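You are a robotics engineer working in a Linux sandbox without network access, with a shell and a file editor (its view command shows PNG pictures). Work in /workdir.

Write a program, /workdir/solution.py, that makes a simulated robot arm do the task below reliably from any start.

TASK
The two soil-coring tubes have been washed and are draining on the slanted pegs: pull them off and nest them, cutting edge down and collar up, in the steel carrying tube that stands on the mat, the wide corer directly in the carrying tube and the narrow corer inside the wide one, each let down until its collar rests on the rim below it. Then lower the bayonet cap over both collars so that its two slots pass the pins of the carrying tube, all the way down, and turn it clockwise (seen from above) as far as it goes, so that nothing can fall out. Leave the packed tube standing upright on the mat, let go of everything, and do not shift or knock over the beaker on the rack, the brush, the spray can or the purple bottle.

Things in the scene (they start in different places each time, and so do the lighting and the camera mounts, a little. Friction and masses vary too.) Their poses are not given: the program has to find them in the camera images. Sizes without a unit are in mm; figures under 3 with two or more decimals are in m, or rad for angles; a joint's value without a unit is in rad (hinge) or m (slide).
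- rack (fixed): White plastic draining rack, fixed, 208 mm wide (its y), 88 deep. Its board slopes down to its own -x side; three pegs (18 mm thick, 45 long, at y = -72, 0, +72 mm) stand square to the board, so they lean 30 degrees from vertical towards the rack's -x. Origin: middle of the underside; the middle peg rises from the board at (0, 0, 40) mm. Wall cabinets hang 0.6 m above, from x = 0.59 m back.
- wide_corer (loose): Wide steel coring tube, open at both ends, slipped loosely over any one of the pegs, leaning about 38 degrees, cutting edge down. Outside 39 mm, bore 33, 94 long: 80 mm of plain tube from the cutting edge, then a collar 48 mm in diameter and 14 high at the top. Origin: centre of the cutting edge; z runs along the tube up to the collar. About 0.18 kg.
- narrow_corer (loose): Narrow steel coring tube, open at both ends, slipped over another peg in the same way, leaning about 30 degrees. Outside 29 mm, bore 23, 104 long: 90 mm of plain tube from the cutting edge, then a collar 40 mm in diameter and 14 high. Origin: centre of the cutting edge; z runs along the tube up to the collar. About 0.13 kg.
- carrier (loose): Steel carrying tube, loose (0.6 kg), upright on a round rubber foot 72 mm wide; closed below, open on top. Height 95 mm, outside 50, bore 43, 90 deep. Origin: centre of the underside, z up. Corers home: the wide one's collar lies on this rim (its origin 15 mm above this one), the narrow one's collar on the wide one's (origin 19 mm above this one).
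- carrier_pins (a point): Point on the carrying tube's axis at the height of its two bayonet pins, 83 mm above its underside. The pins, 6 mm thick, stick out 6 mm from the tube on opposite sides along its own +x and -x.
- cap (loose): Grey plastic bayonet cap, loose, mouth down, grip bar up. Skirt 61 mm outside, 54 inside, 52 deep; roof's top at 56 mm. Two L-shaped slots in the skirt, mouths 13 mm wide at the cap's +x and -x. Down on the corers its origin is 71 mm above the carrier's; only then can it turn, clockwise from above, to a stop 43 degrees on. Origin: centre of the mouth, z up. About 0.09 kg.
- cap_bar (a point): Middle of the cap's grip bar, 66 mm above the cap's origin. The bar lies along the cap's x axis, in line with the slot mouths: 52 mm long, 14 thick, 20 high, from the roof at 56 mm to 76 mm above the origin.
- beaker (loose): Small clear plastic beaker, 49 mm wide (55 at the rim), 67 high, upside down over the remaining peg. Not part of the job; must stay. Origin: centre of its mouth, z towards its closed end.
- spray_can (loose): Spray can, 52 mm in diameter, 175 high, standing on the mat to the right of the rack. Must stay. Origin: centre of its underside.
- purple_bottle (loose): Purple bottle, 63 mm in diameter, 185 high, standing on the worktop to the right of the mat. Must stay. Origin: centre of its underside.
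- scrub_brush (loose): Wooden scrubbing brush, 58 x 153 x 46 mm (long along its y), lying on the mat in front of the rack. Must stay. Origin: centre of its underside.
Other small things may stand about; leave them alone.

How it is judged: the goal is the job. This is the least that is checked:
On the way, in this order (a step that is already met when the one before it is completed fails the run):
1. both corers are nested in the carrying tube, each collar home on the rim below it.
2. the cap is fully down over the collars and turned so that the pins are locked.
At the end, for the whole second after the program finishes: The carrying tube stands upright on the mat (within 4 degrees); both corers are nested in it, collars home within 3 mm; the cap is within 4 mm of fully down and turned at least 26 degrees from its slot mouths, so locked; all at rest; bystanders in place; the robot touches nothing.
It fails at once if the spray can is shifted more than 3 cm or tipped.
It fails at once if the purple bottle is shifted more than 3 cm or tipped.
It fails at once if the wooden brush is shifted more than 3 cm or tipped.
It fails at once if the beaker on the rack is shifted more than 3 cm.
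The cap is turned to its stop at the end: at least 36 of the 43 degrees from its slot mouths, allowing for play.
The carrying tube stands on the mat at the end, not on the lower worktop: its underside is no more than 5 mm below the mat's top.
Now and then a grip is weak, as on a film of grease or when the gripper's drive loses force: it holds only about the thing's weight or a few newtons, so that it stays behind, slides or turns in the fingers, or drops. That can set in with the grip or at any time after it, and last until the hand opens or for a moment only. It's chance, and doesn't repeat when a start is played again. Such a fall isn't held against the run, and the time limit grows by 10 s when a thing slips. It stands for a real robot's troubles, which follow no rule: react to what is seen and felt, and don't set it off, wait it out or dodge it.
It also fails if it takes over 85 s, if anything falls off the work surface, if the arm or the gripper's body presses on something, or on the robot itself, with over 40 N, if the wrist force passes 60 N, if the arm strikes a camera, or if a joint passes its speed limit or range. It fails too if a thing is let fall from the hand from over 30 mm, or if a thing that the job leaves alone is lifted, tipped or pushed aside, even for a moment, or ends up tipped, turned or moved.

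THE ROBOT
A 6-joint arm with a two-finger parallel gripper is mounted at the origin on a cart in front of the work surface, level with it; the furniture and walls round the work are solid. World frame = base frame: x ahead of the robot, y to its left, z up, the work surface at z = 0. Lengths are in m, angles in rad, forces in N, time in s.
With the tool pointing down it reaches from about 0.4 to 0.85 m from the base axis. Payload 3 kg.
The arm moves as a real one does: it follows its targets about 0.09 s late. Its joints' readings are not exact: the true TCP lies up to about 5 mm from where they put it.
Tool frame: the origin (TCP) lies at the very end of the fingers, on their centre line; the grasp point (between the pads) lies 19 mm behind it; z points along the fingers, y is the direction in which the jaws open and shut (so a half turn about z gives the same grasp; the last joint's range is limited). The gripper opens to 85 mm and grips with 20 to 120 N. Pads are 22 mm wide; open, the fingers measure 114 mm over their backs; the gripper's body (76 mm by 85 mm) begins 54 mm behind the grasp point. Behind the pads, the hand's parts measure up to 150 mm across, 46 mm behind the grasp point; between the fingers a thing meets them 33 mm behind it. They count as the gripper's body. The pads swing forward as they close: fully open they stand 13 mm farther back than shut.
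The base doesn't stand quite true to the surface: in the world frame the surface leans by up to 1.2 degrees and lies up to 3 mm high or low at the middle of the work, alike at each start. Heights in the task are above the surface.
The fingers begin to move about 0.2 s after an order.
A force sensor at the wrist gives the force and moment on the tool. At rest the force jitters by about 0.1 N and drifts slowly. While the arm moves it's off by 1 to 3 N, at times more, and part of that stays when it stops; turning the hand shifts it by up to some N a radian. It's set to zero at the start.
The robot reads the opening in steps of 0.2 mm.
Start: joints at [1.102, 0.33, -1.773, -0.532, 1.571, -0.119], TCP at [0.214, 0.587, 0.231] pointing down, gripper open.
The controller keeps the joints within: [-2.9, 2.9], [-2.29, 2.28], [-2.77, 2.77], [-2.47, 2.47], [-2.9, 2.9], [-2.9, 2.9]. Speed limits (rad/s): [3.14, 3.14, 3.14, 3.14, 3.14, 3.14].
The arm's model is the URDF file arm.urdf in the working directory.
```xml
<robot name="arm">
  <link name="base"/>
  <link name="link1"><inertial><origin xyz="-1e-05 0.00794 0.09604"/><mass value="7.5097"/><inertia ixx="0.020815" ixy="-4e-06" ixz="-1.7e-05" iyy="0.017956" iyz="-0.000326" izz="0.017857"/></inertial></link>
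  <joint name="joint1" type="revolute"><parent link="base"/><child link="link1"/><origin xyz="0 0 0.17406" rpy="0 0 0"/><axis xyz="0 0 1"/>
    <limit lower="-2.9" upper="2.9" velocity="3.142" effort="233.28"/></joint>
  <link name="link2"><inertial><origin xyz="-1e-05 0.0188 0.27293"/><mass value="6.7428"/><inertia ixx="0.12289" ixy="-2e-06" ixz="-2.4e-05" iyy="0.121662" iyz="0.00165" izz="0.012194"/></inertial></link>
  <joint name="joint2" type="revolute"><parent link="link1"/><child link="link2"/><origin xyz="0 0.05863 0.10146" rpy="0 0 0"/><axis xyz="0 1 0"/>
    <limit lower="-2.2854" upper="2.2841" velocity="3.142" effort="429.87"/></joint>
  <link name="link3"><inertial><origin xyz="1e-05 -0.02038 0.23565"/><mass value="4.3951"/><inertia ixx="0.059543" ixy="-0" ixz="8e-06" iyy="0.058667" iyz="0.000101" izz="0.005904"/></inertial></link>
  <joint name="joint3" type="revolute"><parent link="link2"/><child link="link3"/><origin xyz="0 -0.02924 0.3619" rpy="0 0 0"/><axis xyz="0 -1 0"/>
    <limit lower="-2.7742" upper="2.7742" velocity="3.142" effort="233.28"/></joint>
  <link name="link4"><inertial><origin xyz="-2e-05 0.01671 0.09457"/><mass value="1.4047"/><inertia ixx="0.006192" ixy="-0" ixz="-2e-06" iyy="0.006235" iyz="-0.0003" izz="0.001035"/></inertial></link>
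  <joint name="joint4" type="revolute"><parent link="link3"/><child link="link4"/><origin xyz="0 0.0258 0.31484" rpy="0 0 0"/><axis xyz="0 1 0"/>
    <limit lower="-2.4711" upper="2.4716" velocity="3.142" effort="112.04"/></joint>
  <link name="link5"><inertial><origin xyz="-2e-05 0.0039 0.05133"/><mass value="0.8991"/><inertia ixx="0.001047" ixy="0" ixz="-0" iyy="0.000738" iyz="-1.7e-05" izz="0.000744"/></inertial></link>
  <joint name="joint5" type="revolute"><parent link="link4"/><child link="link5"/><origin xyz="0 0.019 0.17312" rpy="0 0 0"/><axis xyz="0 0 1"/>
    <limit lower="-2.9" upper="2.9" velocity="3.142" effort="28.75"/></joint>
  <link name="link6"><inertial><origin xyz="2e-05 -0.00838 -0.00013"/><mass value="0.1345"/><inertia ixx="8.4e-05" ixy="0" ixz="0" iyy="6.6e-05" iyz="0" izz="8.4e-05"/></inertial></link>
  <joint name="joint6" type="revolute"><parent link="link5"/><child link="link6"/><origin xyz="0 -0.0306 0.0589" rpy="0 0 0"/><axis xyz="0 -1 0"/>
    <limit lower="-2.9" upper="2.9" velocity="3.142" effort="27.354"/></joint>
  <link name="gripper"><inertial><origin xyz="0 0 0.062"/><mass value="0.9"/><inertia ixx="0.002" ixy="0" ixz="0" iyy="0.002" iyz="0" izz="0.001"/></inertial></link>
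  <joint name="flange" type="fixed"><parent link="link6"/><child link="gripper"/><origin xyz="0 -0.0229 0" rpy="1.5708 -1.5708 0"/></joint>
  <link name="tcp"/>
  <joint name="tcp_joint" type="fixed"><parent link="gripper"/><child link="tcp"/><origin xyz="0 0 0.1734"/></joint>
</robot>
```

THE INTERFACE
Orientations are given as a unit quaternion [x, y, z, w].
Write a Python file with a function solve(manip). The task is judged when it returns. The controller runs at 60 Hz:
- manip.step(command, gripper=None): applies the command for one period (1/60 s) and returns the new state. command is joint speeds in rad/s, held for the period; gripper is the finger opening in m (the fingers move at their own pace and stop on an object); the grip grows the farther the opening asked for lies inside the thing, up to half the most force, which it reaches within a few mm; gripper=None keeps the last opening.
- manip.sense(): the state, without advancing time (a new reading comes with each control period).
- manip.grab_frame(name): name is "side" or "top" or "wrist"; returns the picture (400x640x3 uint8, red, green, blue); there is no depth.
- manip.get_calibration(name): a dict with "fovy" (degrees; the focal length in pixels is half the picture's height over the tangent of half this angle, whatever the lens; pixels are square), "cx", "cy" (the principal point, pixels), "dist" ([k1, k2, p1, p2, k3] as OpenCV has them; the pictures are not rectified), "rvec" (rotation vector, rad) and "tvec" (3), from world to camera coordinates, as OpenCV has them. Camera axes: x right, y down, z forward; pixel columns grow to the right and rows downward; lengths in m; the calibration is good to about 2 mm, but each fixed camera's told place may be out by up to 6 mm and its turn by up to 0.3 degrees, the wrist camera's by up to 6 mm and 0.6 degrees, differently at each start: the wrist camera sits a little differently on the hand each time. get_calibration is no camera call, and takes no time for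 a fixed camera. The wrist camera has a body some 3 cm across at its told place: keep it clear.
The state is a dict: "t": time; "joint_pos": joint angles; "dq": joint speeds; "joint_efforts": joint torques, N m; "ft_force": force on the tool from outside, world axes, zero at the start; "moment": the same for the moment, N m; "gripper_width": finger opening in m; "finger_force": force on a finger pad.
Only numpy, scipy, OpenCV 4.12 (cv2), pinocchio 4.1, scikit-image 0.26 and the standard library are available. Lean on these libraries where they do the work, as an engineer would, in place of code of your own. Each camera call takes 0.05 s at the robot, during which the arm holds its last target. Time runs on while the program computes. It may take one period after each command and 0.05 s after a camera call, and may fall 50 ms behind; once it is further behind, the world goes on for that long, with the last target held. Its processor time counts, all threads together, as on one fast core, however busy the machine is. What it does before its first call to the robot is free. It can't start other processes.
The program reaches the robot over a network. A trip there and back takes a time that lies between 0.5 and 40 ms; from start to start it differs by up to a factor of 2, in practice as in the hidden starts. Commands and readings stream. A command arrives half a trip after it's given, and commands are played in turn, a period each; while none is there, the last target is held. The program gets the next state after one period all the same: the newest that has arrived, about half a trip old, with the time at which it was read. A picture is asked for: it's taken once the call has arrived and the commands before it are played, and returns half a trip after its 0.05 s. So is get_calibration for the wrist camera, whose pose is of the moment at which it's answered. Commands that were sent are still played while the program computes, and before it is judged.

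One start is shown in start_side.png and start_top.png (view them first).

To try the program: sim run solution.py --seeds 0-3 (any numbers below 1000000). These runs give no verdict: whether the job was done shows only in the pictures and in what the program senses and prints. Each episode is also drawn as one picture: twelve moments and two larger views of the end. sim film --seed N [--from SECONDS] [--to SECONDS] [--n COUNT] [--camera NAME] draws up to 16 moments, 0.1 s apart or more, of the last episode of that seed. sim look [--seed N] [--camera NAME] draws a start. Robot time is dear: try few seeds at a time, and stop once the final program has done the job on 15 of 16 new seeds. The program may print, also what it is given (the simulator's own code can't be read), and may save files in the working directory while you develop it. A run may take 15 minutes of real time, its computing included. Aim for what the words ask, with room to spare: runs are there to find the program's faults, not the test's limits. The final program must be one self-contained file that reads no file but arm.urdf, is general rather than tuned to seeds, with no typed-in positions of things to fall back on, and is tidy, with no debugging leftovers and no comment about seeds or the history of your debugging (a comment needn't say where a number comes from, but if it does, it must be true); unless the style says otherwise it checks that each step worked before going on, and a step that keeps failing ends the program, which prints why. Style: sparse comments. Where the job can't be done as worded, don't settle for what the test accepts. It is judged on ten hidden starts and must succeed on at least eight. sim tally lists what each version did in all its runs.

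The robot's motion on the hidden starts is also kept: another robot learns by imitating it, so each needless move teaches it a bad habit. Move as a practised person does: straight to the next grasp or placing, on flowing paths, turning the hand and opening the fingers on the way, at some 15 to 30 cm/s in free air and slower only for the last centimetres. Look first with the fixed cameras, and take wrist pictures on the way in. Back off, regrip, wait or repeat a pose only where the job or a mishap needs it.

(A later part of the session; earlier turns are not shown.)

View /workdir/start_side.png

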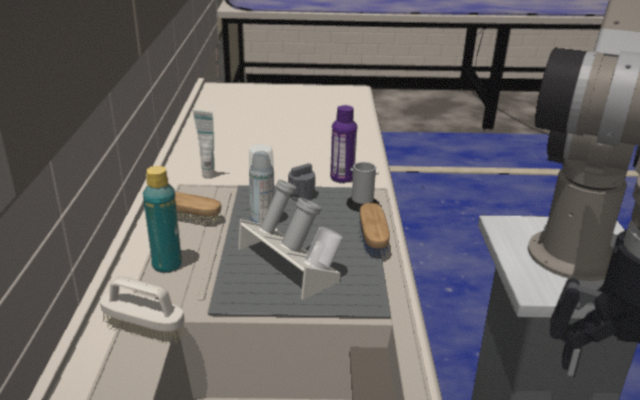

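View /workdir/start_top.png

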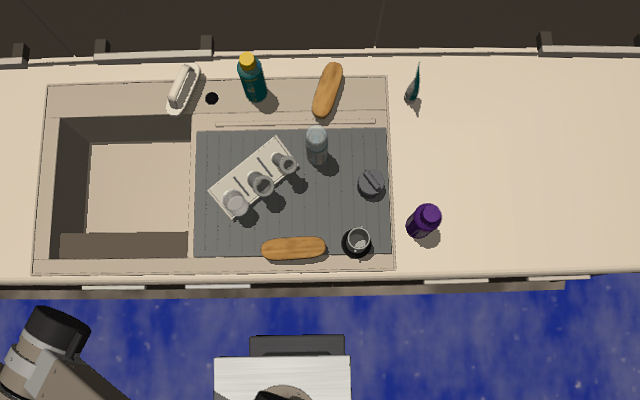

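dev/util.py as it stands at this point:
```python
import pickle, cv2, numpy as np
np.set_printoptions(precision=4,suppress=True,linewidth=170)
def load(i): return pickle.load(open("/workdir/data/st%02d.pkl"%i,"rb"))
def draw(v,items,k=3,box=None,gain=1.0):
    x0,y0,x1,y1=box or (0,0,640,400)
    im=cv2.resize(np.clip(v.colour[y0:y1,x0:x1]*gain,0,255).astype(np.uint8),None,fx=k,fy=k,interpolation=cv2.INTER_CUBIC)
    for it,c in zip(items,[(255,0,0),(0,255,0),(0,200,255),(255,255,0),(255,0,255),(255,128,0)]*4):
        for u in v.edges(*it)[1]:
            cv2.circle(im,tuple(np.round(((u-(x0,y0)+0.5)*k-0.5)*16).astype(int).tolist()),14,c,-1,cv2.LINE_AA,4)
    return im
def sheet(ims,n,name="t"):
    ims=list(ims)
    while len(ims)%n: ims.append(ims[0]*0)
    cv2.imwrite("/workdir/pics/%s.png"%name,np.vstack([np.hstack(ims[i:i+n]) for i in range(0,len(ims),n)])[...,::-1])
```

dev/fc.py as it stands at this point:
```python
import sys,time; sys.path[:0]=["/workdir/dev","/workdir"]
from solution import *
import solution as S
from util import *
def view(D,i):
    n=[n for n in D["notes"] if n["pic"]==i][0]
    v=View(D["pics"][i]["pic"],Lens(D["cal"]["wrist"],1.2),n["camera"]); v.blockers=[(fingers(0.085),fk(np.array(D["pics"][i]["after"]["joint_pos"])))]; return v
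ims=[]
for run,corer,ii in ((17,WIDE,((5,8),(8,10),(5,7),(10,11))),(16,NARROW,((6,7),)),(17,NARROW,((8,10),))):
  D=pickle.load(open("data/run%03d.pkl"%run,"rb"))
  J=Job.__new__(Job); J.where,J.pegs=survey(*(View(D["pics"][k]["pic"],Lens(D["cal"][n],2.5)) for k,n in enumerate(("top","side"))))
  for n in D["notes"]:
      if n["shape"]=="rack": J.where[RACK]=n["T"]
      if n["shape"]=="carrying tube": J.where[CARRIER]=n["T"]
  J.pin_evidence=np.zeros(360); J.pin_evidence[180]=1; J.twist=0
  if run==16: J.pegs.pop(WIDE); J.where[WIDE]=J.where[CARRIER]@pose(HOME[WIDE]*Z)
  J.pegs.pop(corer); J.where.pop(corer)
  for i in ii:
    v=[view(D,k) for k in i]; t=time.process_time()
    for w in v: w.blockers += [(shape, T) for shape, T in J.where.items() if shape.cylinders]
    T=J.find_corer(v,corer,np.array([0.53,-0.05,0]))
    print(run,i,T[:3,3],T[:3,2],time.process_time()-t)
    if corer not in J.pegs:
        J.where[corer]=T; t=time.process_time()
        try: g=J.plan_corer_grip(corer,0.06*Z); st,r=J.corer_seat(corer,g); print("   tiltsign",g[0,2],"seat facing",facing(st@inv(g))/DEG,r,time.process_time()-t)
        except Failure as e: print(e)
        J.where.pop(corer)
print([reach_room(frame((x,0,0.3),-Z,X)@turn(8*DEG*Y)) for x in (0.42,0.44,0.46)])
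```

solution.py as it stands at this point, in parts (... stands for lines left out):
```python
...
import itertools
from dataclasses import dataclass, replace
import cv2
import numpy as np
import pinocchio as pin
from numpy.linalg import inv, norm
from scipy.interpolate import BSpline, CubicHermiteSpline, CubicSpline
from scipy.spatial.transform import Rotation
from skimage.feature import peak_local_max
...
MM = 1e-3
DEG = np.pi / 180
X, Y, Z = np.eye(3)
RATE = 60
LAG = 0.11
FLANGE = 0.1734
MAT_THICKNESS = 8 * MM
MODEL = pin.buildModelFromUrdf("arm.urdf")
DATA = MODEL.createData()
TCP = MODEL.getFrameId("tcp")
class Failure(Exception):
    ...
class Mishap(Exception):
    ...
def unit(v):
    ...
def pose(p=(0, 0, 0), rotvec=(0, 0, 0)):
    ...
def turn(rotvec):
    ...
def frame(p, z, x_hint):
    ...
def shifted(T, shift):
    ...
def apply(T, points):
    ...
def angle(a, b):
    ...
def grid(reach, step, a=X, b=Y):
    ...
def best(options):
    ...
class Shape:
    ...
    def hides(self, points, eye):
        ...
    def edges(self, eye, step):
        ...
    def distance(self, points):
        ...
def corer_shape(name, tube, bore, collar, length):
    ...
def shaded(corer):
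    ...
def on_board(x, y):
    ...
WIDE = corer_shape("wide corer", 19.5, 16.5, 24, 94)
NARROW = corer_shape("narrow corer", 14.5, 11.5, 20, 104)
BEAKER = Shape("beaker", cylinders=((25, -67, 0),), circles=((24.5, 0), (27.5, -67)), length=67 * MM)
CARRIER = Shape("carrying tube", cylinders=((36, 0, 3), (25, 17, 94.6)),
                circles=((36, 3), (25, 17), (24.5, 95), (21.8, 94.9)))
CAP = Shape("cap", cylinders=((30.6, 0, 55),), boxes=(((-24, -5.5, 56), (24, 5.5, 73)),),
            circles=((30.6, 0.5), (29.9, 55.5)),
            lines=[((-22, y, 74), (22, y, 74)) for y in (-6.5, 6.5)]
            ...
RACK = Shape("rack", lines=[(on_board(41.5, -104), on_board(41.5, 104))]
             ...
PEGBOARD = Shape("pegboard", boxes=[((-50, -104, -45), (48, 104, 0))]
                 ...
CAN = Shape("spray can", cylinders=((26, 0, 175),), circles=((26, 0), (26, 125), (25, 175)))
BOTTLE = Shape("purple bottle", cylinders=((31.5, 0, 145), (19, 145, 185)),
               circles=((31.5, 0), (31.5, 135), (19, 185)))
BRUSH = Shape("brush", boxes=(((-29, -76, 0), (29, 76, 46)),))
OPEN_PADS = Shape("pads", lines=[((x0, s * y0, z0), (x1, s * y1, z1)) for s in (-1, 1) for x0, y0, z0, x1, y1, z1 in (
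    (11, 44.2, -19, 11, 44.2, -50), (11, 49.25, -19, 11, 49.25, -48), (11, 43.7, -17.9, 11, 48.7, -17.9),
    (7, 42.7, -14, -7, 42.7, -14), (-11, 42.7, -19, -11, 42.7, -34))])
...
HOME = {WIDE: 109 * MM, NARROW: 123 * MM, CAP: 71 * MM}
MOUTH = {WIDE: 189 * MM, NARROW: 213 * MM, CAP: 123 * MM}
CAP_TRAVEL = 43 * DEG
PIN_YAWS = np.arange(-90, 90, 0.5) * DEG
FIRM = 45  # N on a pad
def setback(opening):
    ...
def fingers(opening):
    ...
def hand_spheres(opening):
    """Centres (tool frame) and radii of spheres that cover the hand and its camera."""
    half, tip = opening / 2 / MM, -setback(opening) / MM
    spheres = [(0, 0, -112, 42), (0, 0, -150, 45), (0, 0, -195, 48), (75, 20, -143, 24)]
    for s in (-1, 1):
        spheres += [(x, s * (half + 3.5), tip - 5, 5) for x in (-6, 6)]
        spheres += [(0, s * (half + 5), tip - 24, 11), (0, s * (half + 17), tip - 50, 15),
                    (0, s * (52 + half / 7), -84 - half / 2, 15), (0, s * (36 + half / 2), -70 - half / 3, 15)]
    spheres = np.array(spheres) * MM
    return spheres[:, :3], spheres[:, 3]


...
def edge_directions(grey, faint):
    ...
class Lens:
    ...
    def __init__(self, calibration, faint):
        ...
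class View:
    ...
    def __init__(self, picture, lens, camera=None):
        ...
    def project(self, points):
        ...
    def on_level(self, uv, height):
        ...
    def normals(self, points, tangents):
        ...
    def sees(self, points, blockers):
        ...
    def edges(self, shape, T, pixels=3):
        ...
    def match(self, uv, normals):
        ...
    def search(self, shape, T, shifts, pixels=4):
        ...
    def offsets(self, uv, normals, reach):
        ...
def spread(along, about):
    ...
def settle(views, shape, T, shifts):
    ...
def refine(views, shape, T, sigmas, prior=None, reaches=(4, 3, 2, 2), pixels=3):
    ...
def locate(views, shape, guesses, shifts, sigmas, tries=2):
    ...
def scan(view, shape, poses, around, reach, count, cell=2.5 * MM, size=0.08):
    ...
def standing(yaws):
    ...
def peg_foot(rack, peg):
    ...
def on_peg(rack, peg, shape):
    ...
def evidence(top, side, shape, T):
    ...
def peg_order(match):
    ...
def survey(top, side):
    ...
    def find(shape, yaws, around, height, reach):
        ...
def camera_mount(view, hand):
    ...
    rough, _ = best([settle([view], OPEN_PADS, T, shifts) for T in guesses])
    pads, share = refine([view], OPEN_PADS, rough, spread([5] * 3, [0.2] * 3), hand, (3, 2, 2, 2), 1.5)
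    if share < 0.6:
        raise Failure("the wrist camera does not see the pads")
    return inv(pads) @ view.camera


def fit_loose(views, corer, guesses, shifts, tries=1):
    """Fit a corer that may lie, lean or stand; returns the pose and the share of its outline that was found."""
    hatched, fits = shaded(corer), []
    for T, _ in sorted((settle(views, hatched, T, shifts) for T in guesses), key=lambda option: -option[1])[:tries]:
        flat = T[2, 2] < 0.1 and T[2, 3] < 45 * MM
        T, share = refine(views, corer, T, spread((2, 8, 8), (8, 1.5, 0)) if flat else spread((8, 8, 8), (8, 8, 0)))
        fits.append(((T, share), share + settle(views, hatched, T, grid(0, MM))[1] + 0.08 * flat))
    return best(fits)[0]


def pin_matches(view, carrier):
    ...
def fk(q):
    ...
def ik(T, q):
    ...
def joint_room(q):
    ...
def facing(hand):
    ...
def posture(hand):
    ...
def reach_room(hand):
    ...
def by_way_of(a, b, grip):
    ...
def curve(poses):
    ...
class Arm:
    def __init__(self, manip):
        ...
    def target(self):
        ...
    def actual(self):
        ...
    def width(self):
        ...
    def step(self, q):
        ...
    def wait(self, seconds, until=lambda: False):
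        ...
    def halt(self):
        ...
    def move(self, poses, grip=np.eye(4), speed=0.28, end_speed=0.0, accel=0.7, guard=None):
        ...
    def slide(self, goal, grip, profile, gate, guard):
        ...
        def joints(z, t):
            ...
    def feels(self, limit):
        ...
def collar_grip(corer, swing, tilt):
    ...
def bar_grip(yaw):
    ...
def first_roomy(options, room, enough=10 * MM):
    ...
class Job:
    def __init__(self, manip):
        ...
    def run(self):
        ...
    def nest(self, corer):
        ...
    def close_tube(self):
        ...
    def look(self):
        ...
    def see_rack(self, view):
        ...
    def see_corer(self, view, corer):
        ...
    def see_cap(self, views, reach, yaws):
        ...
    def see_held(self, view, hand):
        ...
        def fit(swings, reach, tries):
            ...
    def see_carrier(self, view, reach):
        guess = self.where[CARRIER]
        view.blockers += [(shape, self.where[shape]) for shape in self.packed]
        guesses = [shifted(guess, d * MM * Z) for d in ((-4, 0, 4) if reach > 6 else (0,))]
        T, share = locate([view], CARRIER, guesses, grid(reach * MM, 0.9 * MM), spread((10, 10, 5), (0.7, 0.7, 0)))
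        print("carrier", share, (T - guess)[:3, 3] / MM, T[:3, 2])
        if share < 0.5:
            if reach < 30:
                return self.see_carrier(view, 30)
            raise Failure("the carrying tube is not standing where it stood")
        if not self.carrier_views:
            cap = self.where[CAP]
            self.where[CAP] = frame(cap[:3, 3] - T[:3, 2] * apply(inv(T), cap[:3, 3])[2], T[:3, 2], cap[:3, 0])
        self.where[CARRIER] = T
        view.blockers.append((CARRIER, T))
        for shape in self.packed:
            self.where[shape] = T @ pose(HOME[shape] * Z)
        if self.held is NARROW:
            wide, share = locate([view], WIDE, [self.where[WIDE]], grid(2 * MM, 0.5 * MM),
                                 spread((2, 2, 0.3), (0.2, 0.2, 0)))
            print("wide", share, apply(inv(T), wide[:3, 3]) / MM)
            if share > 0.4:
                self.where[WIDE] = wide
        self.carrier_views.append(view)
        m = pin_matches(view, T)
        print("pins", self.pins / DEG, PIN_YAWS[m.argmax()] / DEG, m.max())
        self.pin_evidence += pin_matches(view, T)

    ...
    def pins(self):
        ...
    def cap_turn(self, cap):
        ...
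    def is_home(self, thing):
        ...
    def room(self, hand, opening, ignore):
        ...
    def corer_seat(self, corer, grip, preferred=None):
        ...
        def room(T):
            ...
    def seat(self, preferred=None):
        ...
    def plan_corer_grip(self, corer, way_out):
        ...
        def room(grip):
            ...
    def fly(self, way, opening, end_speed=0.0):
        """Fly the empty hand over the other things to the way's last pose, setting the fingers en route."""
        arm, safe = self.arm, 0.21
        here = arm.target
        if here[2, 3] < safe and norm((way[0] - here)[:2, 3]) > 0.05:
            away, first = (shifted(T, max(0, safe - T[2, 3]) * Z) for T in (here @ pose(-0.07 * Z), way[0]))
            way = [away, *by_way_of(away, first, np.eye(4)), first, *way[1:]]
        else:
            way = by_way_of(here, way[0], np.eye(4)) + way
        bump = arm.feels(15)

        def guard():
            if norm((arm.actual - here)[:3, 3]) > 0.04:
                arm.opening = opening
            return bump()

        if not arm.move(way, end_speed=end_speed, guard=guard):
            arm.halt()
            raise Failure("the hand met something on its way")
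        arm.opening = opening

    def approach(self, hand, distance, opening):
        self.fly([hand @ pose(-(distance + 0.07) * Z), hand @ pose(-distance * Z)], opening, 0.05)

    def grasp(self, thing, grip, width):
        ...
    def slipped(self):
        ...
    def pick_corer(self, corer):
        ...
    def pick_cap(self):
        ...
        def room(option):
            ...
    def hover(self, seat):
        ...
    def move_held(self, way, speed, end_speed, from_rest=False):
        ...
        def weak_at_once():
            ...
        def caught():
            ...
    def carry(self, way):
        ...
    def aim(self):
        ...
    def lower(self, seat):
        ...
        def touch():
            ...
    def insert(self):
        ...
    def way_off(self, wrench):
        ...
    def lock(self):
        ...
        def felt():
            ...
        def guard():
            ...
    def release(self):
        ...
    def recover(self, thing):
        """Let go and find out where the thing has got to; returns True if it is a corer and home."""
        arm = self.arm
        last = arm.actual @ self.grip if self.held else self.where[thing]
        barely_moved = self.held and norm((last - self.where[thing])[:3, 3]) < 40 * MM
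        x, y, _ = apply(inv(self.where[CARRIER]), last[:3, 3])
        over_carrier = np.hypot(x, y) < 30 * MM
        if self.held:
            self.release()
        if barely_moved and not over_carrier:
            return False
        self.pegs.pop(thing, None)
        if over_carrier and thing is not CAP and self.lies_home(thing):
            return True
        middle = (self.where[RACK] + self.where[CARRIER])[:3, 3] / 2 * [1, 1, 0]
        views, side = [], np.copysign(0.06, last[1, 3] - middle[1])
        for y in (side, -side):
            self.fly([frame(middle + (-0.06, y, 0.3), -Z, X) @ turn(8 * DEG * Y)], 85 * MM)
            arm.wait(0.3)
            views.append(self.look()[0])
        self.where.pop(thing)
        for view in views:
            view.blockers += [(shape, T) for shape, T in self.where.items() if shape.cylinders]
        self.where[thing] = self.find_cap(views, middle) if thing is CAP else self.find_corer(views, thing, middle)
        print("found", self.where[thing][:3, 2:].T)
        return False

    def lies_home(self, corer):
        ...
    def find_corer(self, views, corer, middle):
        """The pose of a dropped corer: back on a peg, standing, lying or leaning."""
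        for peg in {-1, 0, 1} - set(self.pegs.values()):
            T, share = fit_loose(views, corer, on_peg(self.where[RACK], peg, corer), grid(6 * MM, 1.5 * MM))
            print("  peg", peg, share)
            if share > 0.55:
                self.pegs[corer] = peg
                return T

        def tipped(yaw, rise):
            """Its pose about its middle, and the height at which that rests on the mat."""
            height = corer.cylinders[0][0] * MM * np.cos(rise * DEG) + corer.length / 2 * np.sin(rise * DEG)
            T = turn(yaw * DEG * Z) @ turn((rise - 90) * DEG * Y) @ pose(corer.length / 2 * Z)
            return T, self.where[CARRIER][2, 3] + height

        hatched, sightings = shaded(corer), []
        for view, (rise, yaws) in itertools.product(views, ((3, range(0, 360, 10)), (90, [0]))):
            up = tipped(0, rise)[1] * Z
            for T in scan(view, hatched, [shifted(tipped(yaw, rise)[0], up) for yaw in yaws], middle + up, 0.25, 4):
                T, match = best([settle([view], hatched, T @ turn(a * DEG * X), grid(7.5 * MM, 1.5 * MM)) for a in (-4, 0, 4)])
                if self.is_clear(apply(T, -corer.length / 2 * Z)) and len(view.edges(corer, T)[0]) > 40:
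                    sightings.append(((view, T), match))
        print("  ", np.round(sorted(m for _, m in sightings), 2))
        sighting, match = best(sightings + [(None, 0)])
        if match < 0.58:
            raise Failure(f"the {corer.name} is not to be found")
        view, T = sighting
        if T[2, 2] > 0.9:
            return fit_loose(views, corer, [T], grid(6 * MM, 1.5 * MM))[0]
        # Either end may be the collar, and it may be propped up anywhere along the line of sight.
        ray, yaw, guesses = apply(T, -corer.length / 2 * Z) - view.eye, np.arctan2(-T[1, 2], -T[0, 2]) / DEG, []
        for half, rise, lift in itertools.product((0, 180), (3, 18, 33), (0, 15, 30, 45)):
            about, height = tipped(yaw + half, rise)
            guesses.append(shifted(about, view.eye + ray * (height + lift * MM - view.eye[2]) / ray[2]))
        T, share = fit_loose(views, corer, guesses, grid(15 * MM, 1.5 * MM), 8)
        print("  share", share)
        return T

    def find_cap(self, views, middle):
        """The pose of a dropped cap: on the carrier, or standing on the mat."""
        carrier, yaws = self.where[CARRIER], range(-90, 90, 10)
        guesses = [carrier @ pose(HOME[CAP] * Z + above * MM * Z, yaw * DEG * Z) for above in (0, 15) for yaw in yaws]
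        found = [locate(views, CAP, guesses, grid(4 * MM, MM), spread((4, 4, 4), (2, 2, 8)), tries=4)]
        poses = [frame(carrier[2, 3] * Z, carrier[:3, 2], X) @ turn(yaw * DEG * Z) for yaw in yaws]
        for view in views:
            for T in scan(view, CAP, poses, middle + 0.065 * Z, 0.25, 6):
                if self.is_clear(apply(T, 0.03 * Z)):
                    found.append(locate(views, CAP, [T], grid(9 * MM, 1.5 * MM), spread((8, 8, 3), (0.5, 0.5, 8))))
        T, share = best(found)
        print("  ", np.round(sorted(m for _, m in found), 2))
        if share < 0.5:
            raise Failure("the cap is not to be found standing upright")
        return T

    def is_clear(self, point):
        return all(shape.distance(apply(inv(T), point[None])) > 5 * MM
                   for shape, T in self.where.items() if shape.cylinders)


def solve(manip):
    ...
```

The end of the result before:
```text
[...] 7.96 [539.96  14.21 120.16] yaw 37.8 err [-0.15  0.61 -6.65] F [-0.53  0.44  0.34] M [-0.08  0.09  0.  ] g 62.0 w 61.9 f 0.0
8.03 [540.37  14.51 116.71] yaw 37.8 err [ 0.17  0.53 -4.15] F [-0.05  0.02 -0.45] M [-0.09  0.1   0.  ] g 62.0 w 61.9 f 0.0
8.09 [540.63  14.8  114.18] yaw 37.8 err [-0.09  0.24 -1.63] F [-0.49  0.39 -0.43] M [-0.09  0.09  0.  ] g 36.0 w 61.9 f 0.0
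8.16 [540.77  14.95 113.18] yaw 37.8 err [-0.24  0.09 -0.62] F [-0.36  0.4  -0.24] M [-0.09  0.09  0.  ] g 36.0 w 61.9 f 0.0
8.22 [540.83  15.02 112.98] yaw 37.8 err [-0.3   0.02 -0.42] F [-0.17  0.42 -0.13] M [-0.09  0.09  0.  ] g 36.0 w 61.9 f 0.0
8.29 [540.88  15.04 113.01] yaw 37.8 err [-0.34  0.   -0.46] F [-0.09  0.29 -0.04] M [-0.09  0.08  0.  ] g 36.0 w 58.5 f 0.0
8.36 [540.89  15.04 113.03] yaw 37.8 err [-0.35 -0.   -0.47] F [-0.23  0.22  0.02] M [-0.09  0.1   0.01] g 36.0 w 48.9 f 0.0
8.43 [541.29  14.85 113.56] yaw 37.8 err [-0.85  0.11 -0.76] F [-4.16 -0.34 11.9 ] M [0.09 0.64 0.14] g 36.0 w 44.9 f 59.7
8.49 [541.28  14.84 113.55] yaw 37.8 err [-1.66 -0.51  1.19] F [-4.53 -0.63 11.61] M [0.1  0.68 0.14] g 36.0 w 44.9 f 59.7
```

```bash
cd /workdir && cat > dev/wk.py <<'E'
import sys,glob; sys.path[:0]=["/workdir/dev","/workdir"]
from util import *
n=0
for f in sorted(glob.glob("data/run*.pkl")):
    try: D=pickle.load(open(f,"rb"))
    except Exception: continue
    L=D["log"]; g=np.array([x[1] if x[1] is not None else 0.085 for x in L]); t=np.array([x[2]["t"] for x in L]); F=np.array([x[2]["finger_force"] for x in L]); w=np.array([x[2]["gripper_width"] for x in L])
    st=np.where(np.diff(g)<-0.02)[0]; out=[]
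    for a in st:
        e=a+1
        while e<len(g) and g[e]==g[a+1]: e+=1
        if F[a:e].max()<3: continue
        k=a+np.argmax(F[a:e]>min(45,F[a:e].max()*0.9)); n+=1
        low=np.where(F[k+3:e]<50)[0]+k+3
        out.append("w%.0f %.1fs"%(w[k]*1e3,t[e-1]-t[k])+("" if not len(low) else " DIP@%.2f for %.2f min %.0f wmin %.0f"%(t[low[0]]-t[k],len(low)/60,F[low].min(),w[low].min()*1e3)))
    print(f[-7:-4]," | ".join(out))
print(n)
E
python dev/wk.py
```

```text
000 
001 
002 w45 0.0s
003 w46 0.2s
004 w46 3.9s
005 w45 5.5s | w37 4.7s | w12 5.0s DIP@0.30 for 4.53 min 37 wmin 13
006 w46 4.2s | w37 4.4s | w12 4.4s
007 w46 4.8s | w37 4.4s | w12 5.9s
008 w45 4.5s | w37 4.6s | w12 4.4s
009 w45 0.4s DIP@0.25 for 0.17 min 0 wmin 39 | w45 4.9s DIP@0.25 for 0.05 min 16 wmin 46 | w37 4.3s | w12 5.9s
010 w45 4.1s | w37 4.7s | w12 5.4s
011 w46 4.5s | w37 4.3s | w50 5.3s
012 w45 4.5s | w37 4.8s | w12 5.5s
013 w45 4.5s | w37 4.4s | w12 5.3s
014 w46 4.2s | w37 4.4s | w12 5.2s
015 w45 4.3s | w37 4.8s | w50 5.5s
016 w45 4.2s | w37 0.6s
017 w45 1.3s | w62 0.5s DIP@0.05 for 0.48 min 0 wmin 62
018 w46 4.8s | w37 1.8s | w12 0.5s DIP@0.23 for 0.28 min 3 wmin 13 | w12 5.1s
019 w45 6.2s DIP@1.28 for 0.02 min 35 wmin 46 | w37 4.6s | w12 0.9s | w12 5.0s
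020 w45 0.5s
021 w45 0.6s DIP@0.25 for 0.07 min 13 wmin 46 | w45 1.0s
022 w45 4.5s | w37 1.5s | w37 3.8s
023 w45 0.5s DIP@0.25 for 0.32 min 1 wmin 45 | w45 4.3s | w37 4.6s | w12 5.1s
59
```

```bash
cd /workdir && python - <<'E'
s=open("solution.py").read()
def rep(a,b):
    global s
    assert s.count(a)==1,(s.count(a),a)
    s=s.replace(a,b)
rep('''        spheres += [(x, s * (half + 3.5), tip - 5, 5) for x in (-6, 6)]
''','''        spheres += [(x, s * (half + 3.5), tip - 5, 5) for x in (-6, 6)] + [(x, s * 14, -88, 17) for x in (-21, 21)]
''')
rep('''        bump = arm.feels(15)
''','''        limit = max(16, norm(arm.wrench[:3]) + 5)
''')
rep("            return bump()\n","            return norm(arm.wrench[:3]) > limit\n")
rep('''        self.fly([hand @ pose(-(distance + 0.07) * Z), hand @ pose(-distance * Z)], opening, 0.05)
''','''        near = hand @ pose(-distance * Z)
        if norm((self.arm.target - hand)[:3, 3]) < distance:
            self.fly([near], opening)
            self.arm.wait(0.15)
        else:
            self.fly([near @ pose(-0.07 * Z), near], opening, 0.05)
''')
rep('''        guess = self.where[CARRIER]
        view.blockers += [(shape, self.where[shape]) for shape in self.packed]
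''','''        guess = self.where[CARRIER]
        if not view.sees(apply(guess, np.outer([50, 95], MM * Z)), []).all():
            return
        view.blockers += [(shape, self.where[shape]) for shape in self.packed]
''')
rep('''        self.where.pop(thing)
        for view in views:
''','''        self.where.pop(thing)
        self.see_carrier(min(views, key=lambda view: norm(view.eye - self.where[CARRIER][:3, 3])), 16)
        for view in views:
''')
a=s.index('        print("  ", np.round(sorted(m for _, m in sightings), 2))'); b=s.index('    def find_cap')
s=s[:a]+'''        found = [(None, 0)]
        for match, view, T in sorted(sightings, key=lambda sighting: -sighting[0])[:3]:
            guesses = [T]
            if T[2, 2] < 0.9:
                # Either end may be the collar, and it may be propped up anywhere along the line of sight.
                ray, yaw = apply(T, -corer.length / 2 * Z) - view.eye, np.arctan2(-T[1, 2], -T[0, 2]) / DEG
                leans = [(*tipped(yaw + half, rise), lift * MM)
                         for half, rise, lift in itertools.product((0, 180), (3, 18, 33), (0, 20, 40))]
                guesses = [shifted(about, view.eye + ray * (height + lift - view.eye[2]) / ray[2]) for about, height, lift in leans]
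            T, share = fit_loose(views, corer, guesses, grid(15 * MM, 1.5 * MM), 8)
            print("  ", match, share, T[:3, 3])
            found.append((T, match + share))
        T, score = best(found)
        if score < 1.05:
            raise Failure(f"the {corer.name} is not to be found")
        return T

'''+s[b:]
rep('''                if self.is_clear(apply(T, -corer.length / 2 * Z)) and len(view.edges(corer, T)[0]) > 40:
                    sightings.append(((view, T), match))
''','''                if match > 0.5 and self.is_clear(apply(T, -corer.length / 2 * Z)) and looks_steel(view, hatched, T):
                    sightings.append((match, view, T))
''')
rep('''def fit_loose(''','''def looks_steel(view, shape, T):
    """Whether enough of the shape is in sight, and grey."""
    col, row = view.edges(shape, T)[1].astype(int).T
    colours = view.colour[row, col]
    return len(colours) > 80 and np.mean(np.ptp(colours, axis=1) < 0.16 * colours.max(1)) > 0.85


def fit_loose(''')
rep('''for shape, T in self.where.items() if shape.cylinders)''','''for shape, T in self.where.items() if shape is not RACK)''')
open("solution.py","w").write(s)
s=open("dev/fc.py").read()
s=s.replace("(17,NARROW,((8,10),))","(17,NARROW,((8,10),)),(20,WIDE,((4,5),(7,8))),(21,WIDE,((5,6),)),(22,NARROW,((7,8),))").replace("if run==16:","if run in(16,22):")
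open("dev/fc.py","w").write(s)
E
python dev/fc.py
```

```text
  peg 0 0.2072892938496583
   0.7703858 0.4918918918918919 [ 0.5172 -0.0406  0.0323]
   0.7641267 0.4594594594594595 [ 0.5171 -0.0397  0.0327]
17 (5, 8) [ 0.5172 -0.0406  0.0323] [-0.0571  0.9965  0.0611] 1.710094009
grip 59.99999999999999 -86.71818604791358 -0.0023002609246492974
   tiltsign -0.8660254037844386 seat facing 85.00524472353466 -0.0073002609246492975 0.9322006440000004
  peg 0 0.21532846715328466
   0.7641267 0.7351351351351352 [ 0.5236 -0.0395  0.0319]
   0.6422948 0.7513513513513513 [ 0.5234 -0.0392  0.0315]
17 (8, 10) [ 0.5236 -0.0395  0.0319] [-0.0391  0.9962  0.0777] 1.4798132160000002
grip 54.99999999999999 -87.74312612098066 0.001690721894761743
   tiltsign -0.8191520442889917 seat facing 100.00642176193139 0.007065336883214313 0.9036208170000002
  peg 0 0.20754716981132076
   0.77256644 0.7005988023952096 [ 0.5242 -0.0391  0.0323]
   0.7703858 0.7065868263473054 [ 0.5242 -0.0391  0.0323]
17 (5, 7) [ 0.5242 -0.0391  0.0323] [-0.0543  0.9973  0.0503] 1.5038281630000006
grip 54.99999999999999 -86.87888412159505 -0.002169880257461898
   tiltsign -0.8191520442889917 seat facing 100.00642176193139 0.007065336883214313 0.894238627
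  peg 0 0.2423146473779385
   0.7582148 0.7081081081081081 [ 0.5241 -0.0395  0.0329]
   0.6422948 0.7081081081081081 [ 0.5241 -0.0395  0.0328]
   0.5354511 0.40540540540540543 [ 0.6962 -0.0563  0.0332]
17 (10, 11) [ 0.5241 -0.0395  0.0329] [-0.0479  0.9973  0.0554] 1.636695219
grip 54.99999999999999 -87.2461620606363 -0.0007459365752900821
   tiltsign -0.8191520442889917 seat facing 100.00642176193139 0.007065336883214313 0.8528809830000004
  peg 0 0.25
  peg -1 0.2540415704387991
   0.7874508 0.7972972972972973 [ 0.4053 -0.1781  0.0296]
   0.5371115 0.6594594594594595 [0.4539 0.0104 0.026 ]
   0.5347773 0.6353591160220995 [ 0.6092 -0.0469  0.0257]
16 (6, 7) [ 0.4053 -0.1781  0.0296] [ 0.1007 -0.994   0.0427] 1.863003453000001
grip 80.0 95.78275119343434 -0.008098326023258256
there is no room to grasp the narrow corer
  peg 1 0.7412280701754386
17 (8, 10) [0.4783 0.0695 0.1359] [-0.3072 -0.3985  0.8642] 0.017813198000000696
Traceback (most recent call last):
  File "/workdir/dev/fc.py", line 19, in <module>
    v=[view(D,k) for k in i]; t=time.process_time()
       ~~~~^^^^^
  File "/workdir/dev/fc.py", line 6, in view
    n=[n for n in D["notes"] if n["pic"]==i][0]
      ~~~~~~~~~~~~~~~~~~~~~~~~~~~~~~~~~~~~~~^^^
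IndexError: list index out of range
```

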